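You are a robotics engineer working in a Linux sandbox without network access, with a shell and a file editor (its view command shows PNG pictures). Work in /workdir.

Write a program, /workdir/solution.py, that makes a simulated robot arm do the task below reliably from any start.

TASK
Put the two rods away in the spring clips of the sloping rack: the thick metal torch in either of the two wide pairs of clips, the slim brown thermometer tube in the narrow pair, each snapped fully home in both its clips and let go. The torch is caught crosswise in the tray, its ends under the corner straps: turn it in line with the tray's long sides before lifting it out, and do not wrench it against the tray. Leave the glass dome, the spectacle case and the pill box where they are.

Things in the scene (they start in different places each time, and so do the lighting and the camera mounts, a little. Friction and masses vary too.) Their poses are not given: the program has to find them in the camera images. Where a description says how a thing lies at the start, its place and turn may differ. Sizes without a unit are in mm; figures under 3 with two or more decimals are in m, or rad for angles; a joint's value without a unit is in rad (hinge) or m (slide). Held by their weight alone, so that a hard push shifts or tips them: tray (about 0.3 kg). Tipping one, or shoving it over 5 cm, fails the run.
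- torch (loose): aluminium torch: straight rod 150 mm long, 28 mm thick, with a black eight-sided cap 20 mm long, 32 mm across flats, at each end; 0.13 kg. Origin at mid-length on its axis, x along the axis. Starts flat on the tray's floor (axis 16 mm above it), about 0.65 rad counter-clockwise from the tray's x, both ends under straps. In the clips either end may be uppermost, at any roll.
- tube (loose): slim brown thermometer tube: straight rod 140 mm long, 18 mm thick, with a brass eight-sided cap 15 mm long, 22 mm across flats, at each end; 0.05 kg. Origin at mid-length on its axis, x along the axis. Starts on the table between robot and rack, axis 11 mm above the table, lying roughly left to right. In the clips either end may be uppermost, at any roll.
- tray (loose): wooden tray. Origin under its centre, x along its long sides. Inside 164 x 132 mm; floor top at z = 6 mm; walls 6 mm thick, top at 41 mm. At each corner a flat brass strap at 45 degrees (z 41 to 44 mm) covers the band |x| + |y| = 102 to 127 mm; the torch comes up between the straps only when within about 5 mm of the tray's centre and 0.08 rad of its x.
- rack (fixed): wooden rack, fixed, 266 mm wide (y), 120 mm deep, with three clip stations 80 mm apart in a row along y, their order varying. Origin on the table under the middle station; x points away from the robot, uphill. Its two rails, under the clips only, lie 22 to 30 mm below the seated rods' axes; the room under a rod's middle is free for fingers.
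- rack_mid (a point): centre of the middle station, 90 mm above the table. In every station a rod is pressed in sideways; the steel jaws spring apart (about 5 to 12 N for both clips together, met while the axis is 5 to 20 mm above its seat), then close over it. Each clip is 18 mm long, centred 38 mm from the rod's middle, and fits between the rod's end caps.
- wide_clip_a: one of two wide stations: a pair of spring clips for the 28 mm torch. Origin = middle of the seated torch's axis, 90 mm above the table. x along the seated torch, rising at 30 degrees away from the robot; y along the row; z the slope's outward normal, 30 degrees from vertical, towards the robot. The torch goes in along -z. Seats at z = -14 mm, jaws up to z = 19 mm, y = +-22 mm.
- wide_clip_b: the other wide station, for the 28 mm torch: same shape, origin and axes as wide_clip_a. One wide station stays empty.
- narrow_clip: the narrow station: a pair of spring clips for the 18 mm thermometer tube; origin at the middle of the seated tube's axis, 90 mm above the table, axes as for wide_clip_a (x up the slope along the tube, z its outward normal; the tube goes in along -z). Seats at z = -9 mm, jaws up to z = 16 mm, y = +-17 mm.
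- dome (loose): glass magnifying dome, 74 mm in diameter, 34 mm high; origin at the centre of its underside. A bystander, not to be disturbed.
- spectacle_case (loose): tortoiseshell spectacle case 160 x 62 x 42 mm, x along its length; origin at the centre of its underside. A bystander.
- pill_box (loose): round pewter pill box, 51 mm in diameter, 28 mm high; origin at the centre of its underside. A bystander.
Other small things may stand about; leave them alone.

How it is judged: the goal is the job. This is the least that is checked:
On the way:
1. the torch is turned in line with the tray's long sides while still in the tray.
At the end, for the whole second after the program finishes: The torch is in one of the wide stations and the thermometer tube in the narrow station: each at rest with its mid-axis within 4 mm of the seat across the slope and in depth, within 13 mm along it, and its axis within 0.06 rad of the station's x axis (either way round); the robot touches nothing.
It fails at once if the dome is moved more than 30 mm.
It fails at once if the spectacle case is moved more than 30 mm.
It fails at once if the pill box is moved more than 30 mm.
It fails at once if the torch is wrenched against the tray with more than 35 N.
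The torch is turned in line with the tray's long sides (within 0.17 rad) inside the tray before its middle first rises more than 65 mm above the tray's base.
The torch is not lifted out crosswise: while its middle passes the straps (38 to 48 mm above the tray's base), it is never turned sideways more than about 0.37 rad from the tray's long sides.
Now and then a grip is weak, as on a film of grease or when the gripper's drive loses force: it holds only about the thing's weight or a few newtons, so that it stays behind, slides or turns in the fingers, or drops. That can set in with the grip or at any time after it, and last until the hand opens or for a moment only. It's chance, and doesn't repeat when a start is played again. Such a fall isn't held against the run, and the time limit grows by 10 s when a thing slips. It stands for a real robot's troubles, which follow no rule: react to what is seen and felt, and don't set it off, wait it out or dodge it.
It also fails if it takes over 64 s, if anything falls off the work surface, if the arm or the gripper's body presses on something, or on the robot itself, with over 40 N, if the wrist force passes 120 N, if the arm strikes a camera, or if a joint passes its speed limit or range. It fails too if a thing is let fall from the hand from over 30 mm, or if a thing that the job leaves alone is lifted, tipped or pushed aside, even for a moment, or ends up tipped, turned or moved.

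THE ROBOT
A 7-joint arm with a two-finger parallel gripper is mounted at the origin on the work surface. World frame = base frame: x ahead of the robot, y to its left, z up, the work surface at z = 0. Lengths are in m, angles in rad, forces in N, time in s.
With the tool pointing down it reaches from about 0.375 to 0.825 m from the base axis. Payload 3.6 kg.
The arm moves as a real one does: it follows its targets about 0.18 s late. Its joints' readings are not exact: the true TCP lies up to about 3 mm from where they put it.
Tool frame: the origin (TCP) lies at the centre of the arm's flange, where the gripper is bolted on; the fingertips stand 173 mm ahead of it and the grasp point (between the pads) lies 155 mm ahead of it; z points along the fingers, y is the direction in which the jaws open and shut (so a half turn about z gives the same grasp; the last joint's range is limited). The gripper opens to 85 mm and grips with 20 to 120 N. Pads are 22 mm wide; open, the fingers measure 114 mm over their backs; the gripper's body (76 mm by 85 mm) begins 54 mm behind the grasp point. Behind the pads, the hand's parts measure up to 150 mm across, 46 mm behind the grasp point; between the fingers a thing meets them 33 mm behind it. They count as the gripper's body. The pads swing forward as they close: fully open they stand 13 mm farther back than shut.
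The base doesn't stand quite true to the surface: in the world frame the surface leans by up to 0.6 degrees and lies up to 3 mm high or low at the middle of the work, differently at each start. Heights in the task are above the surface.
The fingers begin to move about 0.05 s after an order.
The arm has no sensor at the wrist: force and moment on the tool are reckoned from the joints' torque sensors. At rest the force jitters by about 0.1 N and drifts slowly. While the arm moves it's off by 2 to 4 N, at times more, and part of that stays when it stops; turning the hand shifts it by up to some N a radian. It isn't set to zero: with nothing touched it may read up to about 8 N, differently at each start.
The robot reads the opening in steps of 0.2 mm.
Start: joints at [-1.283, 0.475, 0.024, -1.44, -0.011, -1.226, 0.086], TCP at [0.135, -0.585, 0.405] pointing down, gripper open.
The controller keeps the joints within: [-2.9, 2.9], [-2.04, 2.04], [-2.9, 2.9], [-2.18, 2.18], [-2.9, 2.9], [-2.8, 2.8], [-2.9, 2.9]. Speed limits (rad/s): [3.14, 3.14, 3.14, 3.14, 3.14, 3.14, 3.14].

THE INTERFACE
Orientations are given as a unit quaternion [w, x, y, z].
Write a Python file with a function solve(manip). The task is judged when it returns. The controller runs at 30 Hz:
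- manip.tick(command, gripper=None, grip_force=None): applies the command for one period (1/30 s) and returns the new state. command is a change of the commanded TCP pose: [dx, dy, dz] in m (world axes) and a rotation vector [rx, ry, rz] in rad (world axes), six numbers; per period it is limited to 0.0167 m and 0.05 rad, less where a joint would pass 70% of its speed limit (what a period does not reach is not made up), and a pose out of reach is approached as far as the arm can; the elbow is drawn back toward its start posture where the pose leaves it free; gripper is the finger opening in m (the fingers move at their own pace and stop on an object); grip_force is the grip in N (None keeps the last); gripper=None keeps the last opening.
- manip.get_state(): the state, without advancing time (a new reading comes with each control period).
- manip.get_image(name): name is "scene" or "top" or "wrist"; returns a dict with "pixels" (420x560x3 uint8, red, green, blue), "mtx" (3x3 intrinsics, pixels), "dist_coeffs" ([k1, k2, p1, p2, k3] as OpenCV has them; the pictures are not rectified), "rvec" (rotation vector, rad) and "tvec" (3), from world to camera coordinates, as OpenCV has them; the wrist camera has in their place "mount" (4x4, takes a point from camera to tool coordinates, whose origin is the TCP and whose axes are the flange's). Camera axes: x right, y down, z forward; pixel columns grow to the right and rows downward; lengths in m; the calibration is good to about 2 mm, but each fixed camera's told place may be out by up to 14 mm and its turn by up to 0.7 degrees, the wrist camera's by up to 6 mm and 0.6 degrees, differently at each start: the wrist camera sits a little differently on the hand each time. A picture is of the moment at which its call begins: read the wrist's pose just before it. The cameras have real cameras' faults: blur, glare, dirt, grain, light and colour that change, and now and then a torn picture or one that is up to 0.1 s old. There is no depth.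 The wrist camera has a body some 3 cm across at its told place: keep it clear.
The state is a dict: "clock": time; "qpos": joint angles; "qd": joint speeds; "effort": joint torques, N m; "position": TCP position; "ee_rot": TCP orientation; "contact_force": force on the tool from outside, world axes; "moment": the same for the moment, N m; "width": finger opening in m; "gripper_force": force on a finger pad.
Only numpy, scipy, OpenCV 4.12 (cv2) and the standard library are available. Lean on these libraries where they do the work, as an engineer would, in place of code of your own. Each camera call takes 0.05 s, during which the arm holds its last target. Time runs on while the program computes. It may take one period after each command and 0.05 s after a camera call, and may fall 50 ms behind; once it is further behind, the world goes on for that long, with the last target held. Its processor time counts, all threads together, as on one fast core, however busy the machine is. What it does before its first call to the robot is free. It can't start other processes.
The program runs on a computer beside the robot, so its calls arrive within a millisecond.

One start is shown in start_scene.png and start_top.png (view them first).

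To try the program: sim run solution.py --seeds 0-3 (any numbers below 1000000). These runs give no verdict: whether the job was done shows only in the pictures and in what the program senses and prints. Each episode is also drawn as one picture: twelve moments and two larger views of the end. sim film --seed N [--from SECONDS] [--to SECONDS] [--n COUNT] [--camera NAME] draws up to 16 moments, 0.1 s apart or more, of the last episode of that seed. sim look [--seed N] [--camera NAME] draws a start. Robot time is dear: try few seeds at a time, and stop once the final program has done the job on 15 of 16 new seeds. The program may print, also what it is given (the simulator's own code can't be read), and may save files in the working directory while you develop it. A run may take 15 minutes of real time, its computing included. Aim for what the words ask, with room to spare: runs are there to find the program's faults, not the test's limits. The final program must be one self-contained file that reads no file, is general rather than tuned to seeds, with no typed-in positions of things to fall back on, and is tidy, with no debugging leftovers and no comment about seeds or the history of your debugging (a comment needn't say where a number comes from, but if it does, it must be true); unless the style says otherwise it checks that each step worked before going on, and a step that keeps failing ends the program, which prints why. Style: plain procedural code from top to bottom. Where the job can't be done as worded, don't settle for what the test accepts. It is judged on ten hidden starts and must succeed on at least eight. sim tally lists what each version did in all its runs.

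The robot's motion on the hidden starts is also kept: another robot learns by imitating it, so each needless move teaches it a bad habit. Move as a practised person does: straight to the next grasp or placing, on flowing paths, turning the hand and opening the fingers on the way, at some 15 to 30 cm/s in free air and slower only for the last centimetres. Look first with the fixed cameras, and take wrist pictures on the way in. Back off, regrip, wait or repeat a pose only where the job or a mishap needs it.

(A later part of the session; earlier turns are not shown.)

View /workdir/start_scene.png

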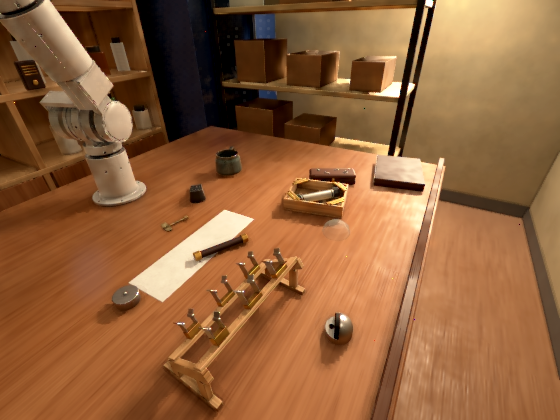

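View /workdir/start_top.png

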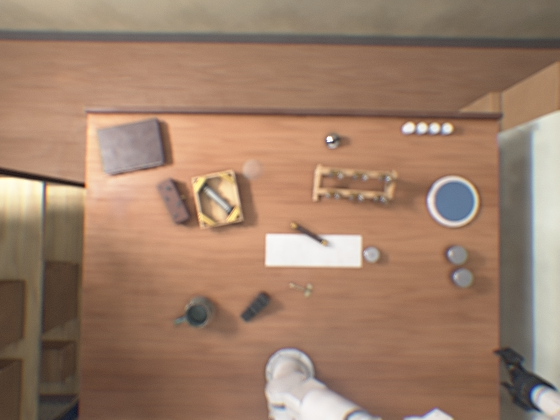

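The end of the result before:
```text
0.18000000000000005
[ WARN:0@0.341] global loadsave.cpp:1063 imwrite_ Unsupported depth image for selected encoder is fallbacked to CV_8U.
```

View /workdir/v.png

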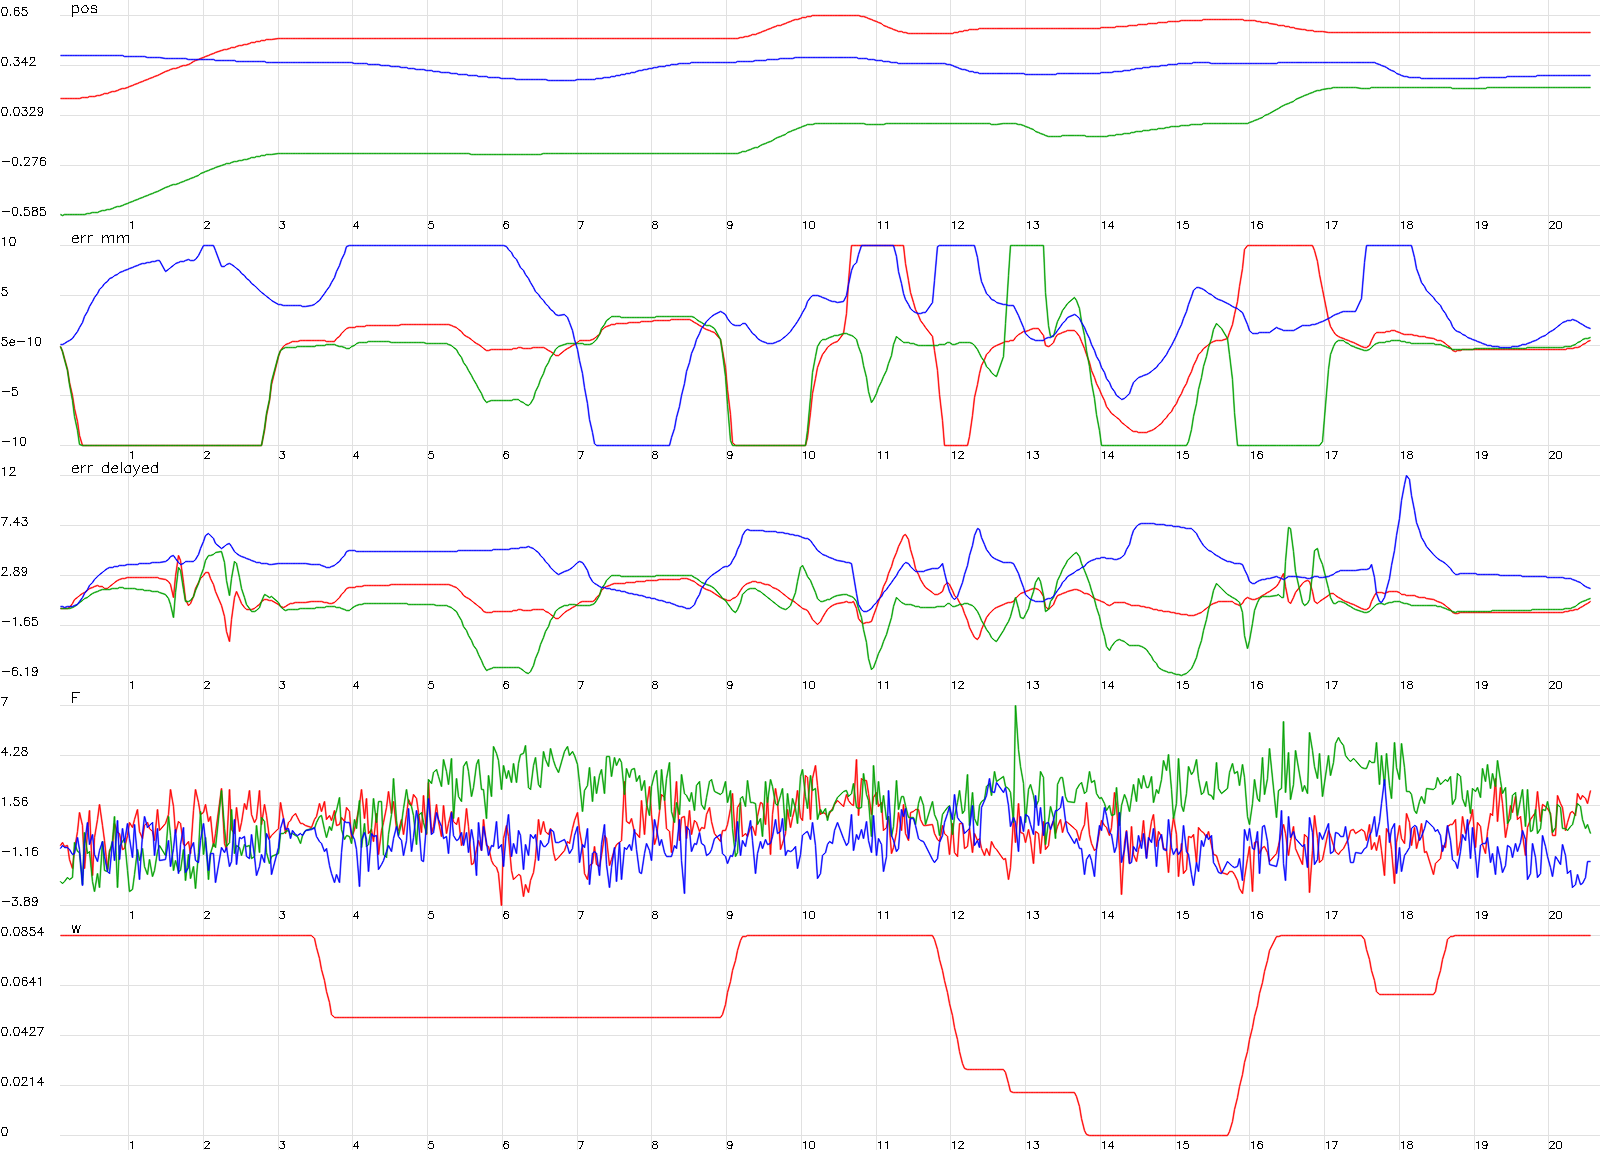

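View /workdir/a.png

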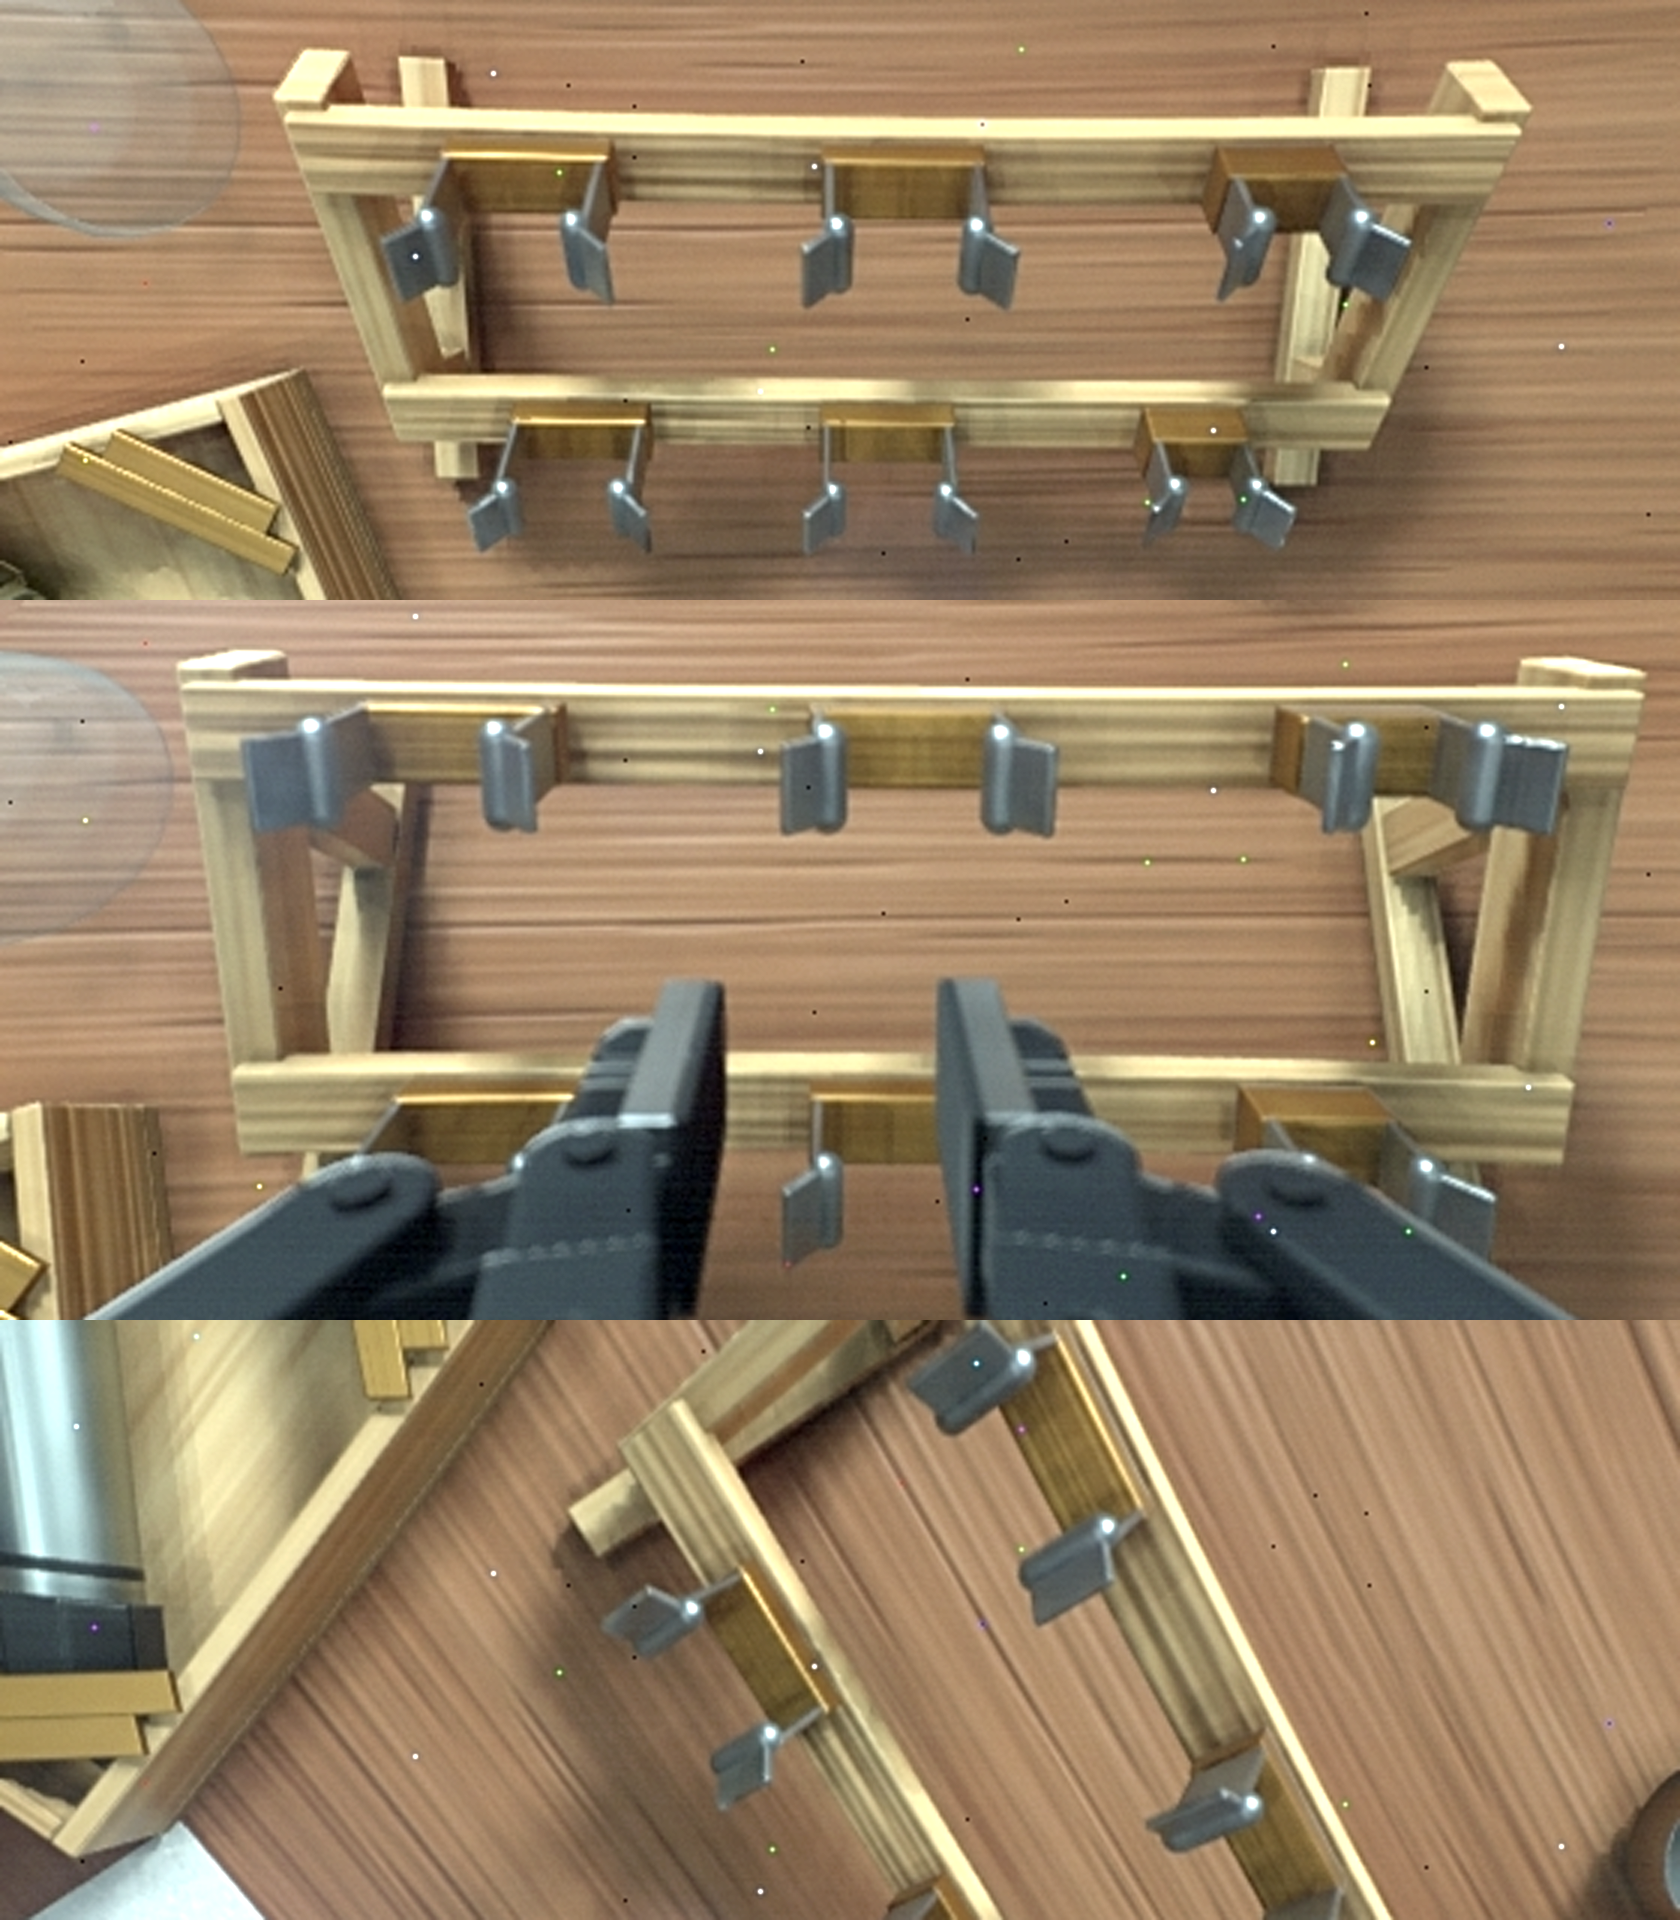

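```bash
cd /workdir; cat > vis.py <<'E'
import numpy as np, cv2
from scipy.spatial.transform import Rotation
MM=1e-3
def pose(xyz=(0,0,0), rotvec=(0,0,0)):
    T=np.eye(4); T[:3,:3]=cv2.Rodrigues(np.array(rotvec,float))[0]; T[:3,3]=xyz; return T
def apply(T,P): return P@T[:3,:3].T+T[:3,3]
inv=np.linalg.inv
def box(x,y,z,frame=np.eye(4)):
    lo,hi=np.sort([x,y,z],1).T*MM
    return frame@pose((lo+hi)/2)@np.diag([*(hi-lo)/2,1])
def tool_pose(s):
    T=np.eye(4); T[:3,:3]=Rotation.from_quat(np.roll(s['ee_rot'],-1)).as_matrix(); T[:3,3]=s['position']; return T
def project(im,Pc):
    k1,k2,p1,p2,k3=im['dist_coeffs']; x,y=Pc[...,0]/Pc[...,2],Pc[...,1]/Pc[...,2]; r=x*x+y*y
    f=1+r*(k1+r*(k2+r*k3)); K=im['mtx']
    return np.stack([K[0,0]*(x*f+2*p1*x*y+p2*(r+2*x*x))+K[0,2],K[1,1]*(y*f+p1*(r+2*y*y)+2*p2*x*y)+K[1,2]],-1)
def box_edges(boxes,step=.005):
    P,D=[],[]
    for B in boxes:
        for a in range(3):
            L=2*np.linalg.norm(B[:3,a])
            if L<.004: continue
            n=max(1,round(L/step)); u=(np.arange(n)+.5)/n*2-1
            for s in((1,1),(1,-1),(-1,1),(-1,-1)):
                q=np.roll(np.c_[u,np.tile(s,(n,1))],a,1); P.append(apply(B,q)); D.append(np.tile(2*B[:3,a]/L,(n,1)))
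    return np.vstack(P),np.vstack(D)
def hidden(P,eye,boxes):
    Bi=inv(np.array(boxes)); d=eye-P; d/=np.linalg.norm(d,axis=1,keepdims=True)
    o=(P+d*.0005)@Bi[:,:3,:3].transpose(0,2,1)+Bi[:,None,:3,3]; v=d@Bi[:,:3,:3].transpose(0,2,1)+1e-9
    a,b=(-1-o)/v,(1-o)/v
    return (np.maximum(np.minimum(a,b).max(2),0)<np.maximum(a,b).min(2)).any(0)
def setback(w): return 57.15-np.sqrt(57.15**2-(w/MM/2-4.8)**2)
def pads(w,g={}):
    h=w/MM/2+g.get('dy',0); tip=173-setback(w)
    return [box((-g.get('pw',11),g.get('pw',11)),(s*h,s*(h+g.get('pt',7.5))),(tip-g.get('pl',37.5),tip)) for s in(-1,1)]
def hand_boxes(w):
    h=w/MM/2; tip=173-setback(w); B=[box((-40,40),(-45,45),(60,97))]
    for s in(-1,1):
        B+=[box((-12,13),(s*(h-1),s*(h+18)),(tip-40,tip+1)),box((-16,17),(s*(h-1),s*(h+30)),(80,tip-30)),box((-20,21),(s*h,s*80),(80,tip-42))]
    return B
SLOPE=pose((0,0,.09),(0,-np.pi/6,0))
RG=dict(rw=11,ry=133,sy=119,sz=-44,sx0=-49,sx1=55,fz=10,fx=60,fy0=119,fy1=133,p0=45,p1=59,pz=82,bw=2,bx=9,jy=1,ly=8,lz0=9,lz1=7,by=0.5,br=2.5,tw=19,tn=16)
def rack_boxes(narrow,g=RG):
    B=[]
    for s in(-1,1):
        B+=[box((s*38-g['rw'],s*38+g['rw']),(-g['ry'],g['ry']),(-30,-22),SLOPE),
            box((g['sx0'],g['sx1']),(s*g['sy'],s*g['ry']),(g['sz'],-30),SLOPE),
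            box((-g['fx'],g['fx']),(s*g['fy0'],s*g['fy1']),(0,g['fz'])),
            box((g['p0'],g['p1']),(s*g['fy0'],s*g['fy1']),(g['fz'],g['pz']))]
    for k in(-1,0,1):
        r,top,z0=(9,g['tn'],g['lz1']) if k==narrow else (14,g['tw'],g['lz0'])
        for x in(-38,38):
            F=SLOPE@pose((x*MM,k*.08,0))
            B.append(box((-g['bx'],g['bx']),(-r-g['bw'],r+g['bw']),(-22,-r),F))
            for s in(-1,1):
                B.append(box((-9,9),(s*(r+g['jy']-.6),s*(r+g['jy']+.6)),(-r,z0),F))
                a=np.array([s*(r+g['by']),z0]);b=np.array([s*(r+g['ly']),top]);d=b-a
                B.append(box((-9,9),(0,np.hypot(*d)),(-.6,.6),F@pose((0,*a*MM),(np.arctan2(d[1],d[0]),0,0))))
                B.append(box((-9,9),(a[0]-g['br'],a[0]+g['br']),(z0-.1,z0+.1),F))
    return B
TG=dict(a0=102,a1=114.5,a2=127,l0=36,l1=27)
def tray_boxes(g=TG):
    B=[box((-88,88),(-72,72),(0,6))]
    for s in(-1,1):
        B+=[box((-88,88),(s*66,s*72),(0,41)),box((s*82,s*88),(-72,72),(0,41))]
        for t in(-1,1):
            F=pose((s*.008,-t*.008,0),(0,0,np.arctan2(t,s)))
            B+=[box((g['a0']*.7071,g['a1']*.7071),(-g['l0'],g['l0']),(41,44),F),box((g['a1']*.7071,g['a2']*.7071),(-g['l1'],g['l1']),(41,44),F)]
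    return B
def visible(im,C,P,D,occ):
    Q=apply(C,P); uv=project(im,Q)
    ok=(Q[:,2]>.03)&(uv>6).all(1)&(uv<(553,413)).all(1)&(np.abs(Q[:,:2]).max(1)<Q[:,2])
    ok[ok]=~hidden(P[ok],inv(C)[:3,3],occ); return P[ok],D[ok]
def features(px):
    f=cv2.GaussianBlur(cv2.medianBlur(px,3),(0,0),.8).astype(np.float32)
    return cv2.transform(cv2.log(f+25),np.float32([[1/3,1/3,1/3],[2,-2,0],[.6,.6,-1.2]]))
def match(im,F,C,P,D,sig):
    uv=project(im,apply(C,P)); t=project(im,apply(C,P+D*1e-4))-uv; t/=np.linalg.norm(t,axis=1,keepdims=True); n=t[:,::-1]*(1,-1)
    m=int(2*sig+2); k=np.arange(-m-1,m+2)
    prof=sum(cv2.remap(F,(uv[:,None]+a*t[:,None]+k[:,None]*n[:,None]).astype(np.float32),None,cv2.INTER_LINEAR,borderMode=cv2.BORDER_REPLICATE) for a in(-1.5,0,1.5))/3
    g=np.linalg.norm(prof[:,2:]-prof[:,:-2],axis=2); c=g[:,1:-1]; k=k[2:-2]
    w=np.where((c>=g[:,2:])&(c>=g[:,:-2]),c*c/(c*c+.08**2),0)*np.exp(-.5*(k/sig)**2)
    j=w.argmax(1); i=np.arange(len(P)); a,b,c=g[i,j],g[i,j+1],g[i,j+2]
    off=k[j]+np.clip(.5*(a-c)/(a-2*b+c-1e-9),-.5,.5)
    return uv+off[:,None]*n,n,w[i,j]
def draw(im,sets,z=3,gain=1):
    a=cv2.resize(np.clip(im['pixels'][:,:,::-1]*float(gain),0,255).astype(np.uint8),None,fx=z,fy=z,interpolation=cv2.INTER_CUBIC)
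    for C,P,col in sets:
        for u in project(im,apply(C,P)): cv2.circle(a,tuple(((u+.5)*z*16-8).astype(int).tolist()),20,col,-1,cv2.LINE_AA,4)
    return a
E
cat > c1.py <<'E'
from vis import *; import pickle
from scipy.optimize import least_squares
out=[]
for sd in(0,1):
    log,ims=pickle.load(open('data/p1_%d.pkl'%sd,'rb')); d={k:(s,im) for k,s,im in ims}
    row=[]
    for k in('tube_hi','tube_lo'):
        s,im=d[k]; C=inv(im['mount']); B=pads(s['width']); P,D=visible(im,C,*box_edges(B,.002),B); F=features(im['pixels'])
        best=max(((match(im,F,C@pose((x,y,z)),P,D,1.5)[2].sum(),x,y,z) for x in np.arange(-.007,.0071,.001) for y in np.arange(-.007,.0071,.001) for z in np.arange(-.006,.0061,.002)))
        print(sd,k,best); C=C@pose(best[1:])
        row.append(draw(im,[(C,P,(0,0,255))],4,1+sd*1.5)[4*260:,4*70:4*500])
    out+=row
cv2.imwrite('v.png',np.vstack(out))
E
python3 c1.py
```

View /workdir/v.png

```text
0 tube_hi (np.float64(85.634461933928), np.float64(-0.002), np.float64(0.001), np.float64(-0.002))
0 tube_lo (np.float64(92.51628949758631), np.float64(0.0), np.float64(0.001), np.float64(-0.006))
1 tube_hi (np.float64(108.35924514962005), np.float64(-0.002), np.float64(-0.005), np.float64(0.0))
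1 tube_lo (np.float64(120.70543649259079), np.float64(-0.003), np.float64(-0.005), np.float64(-0.002))
```

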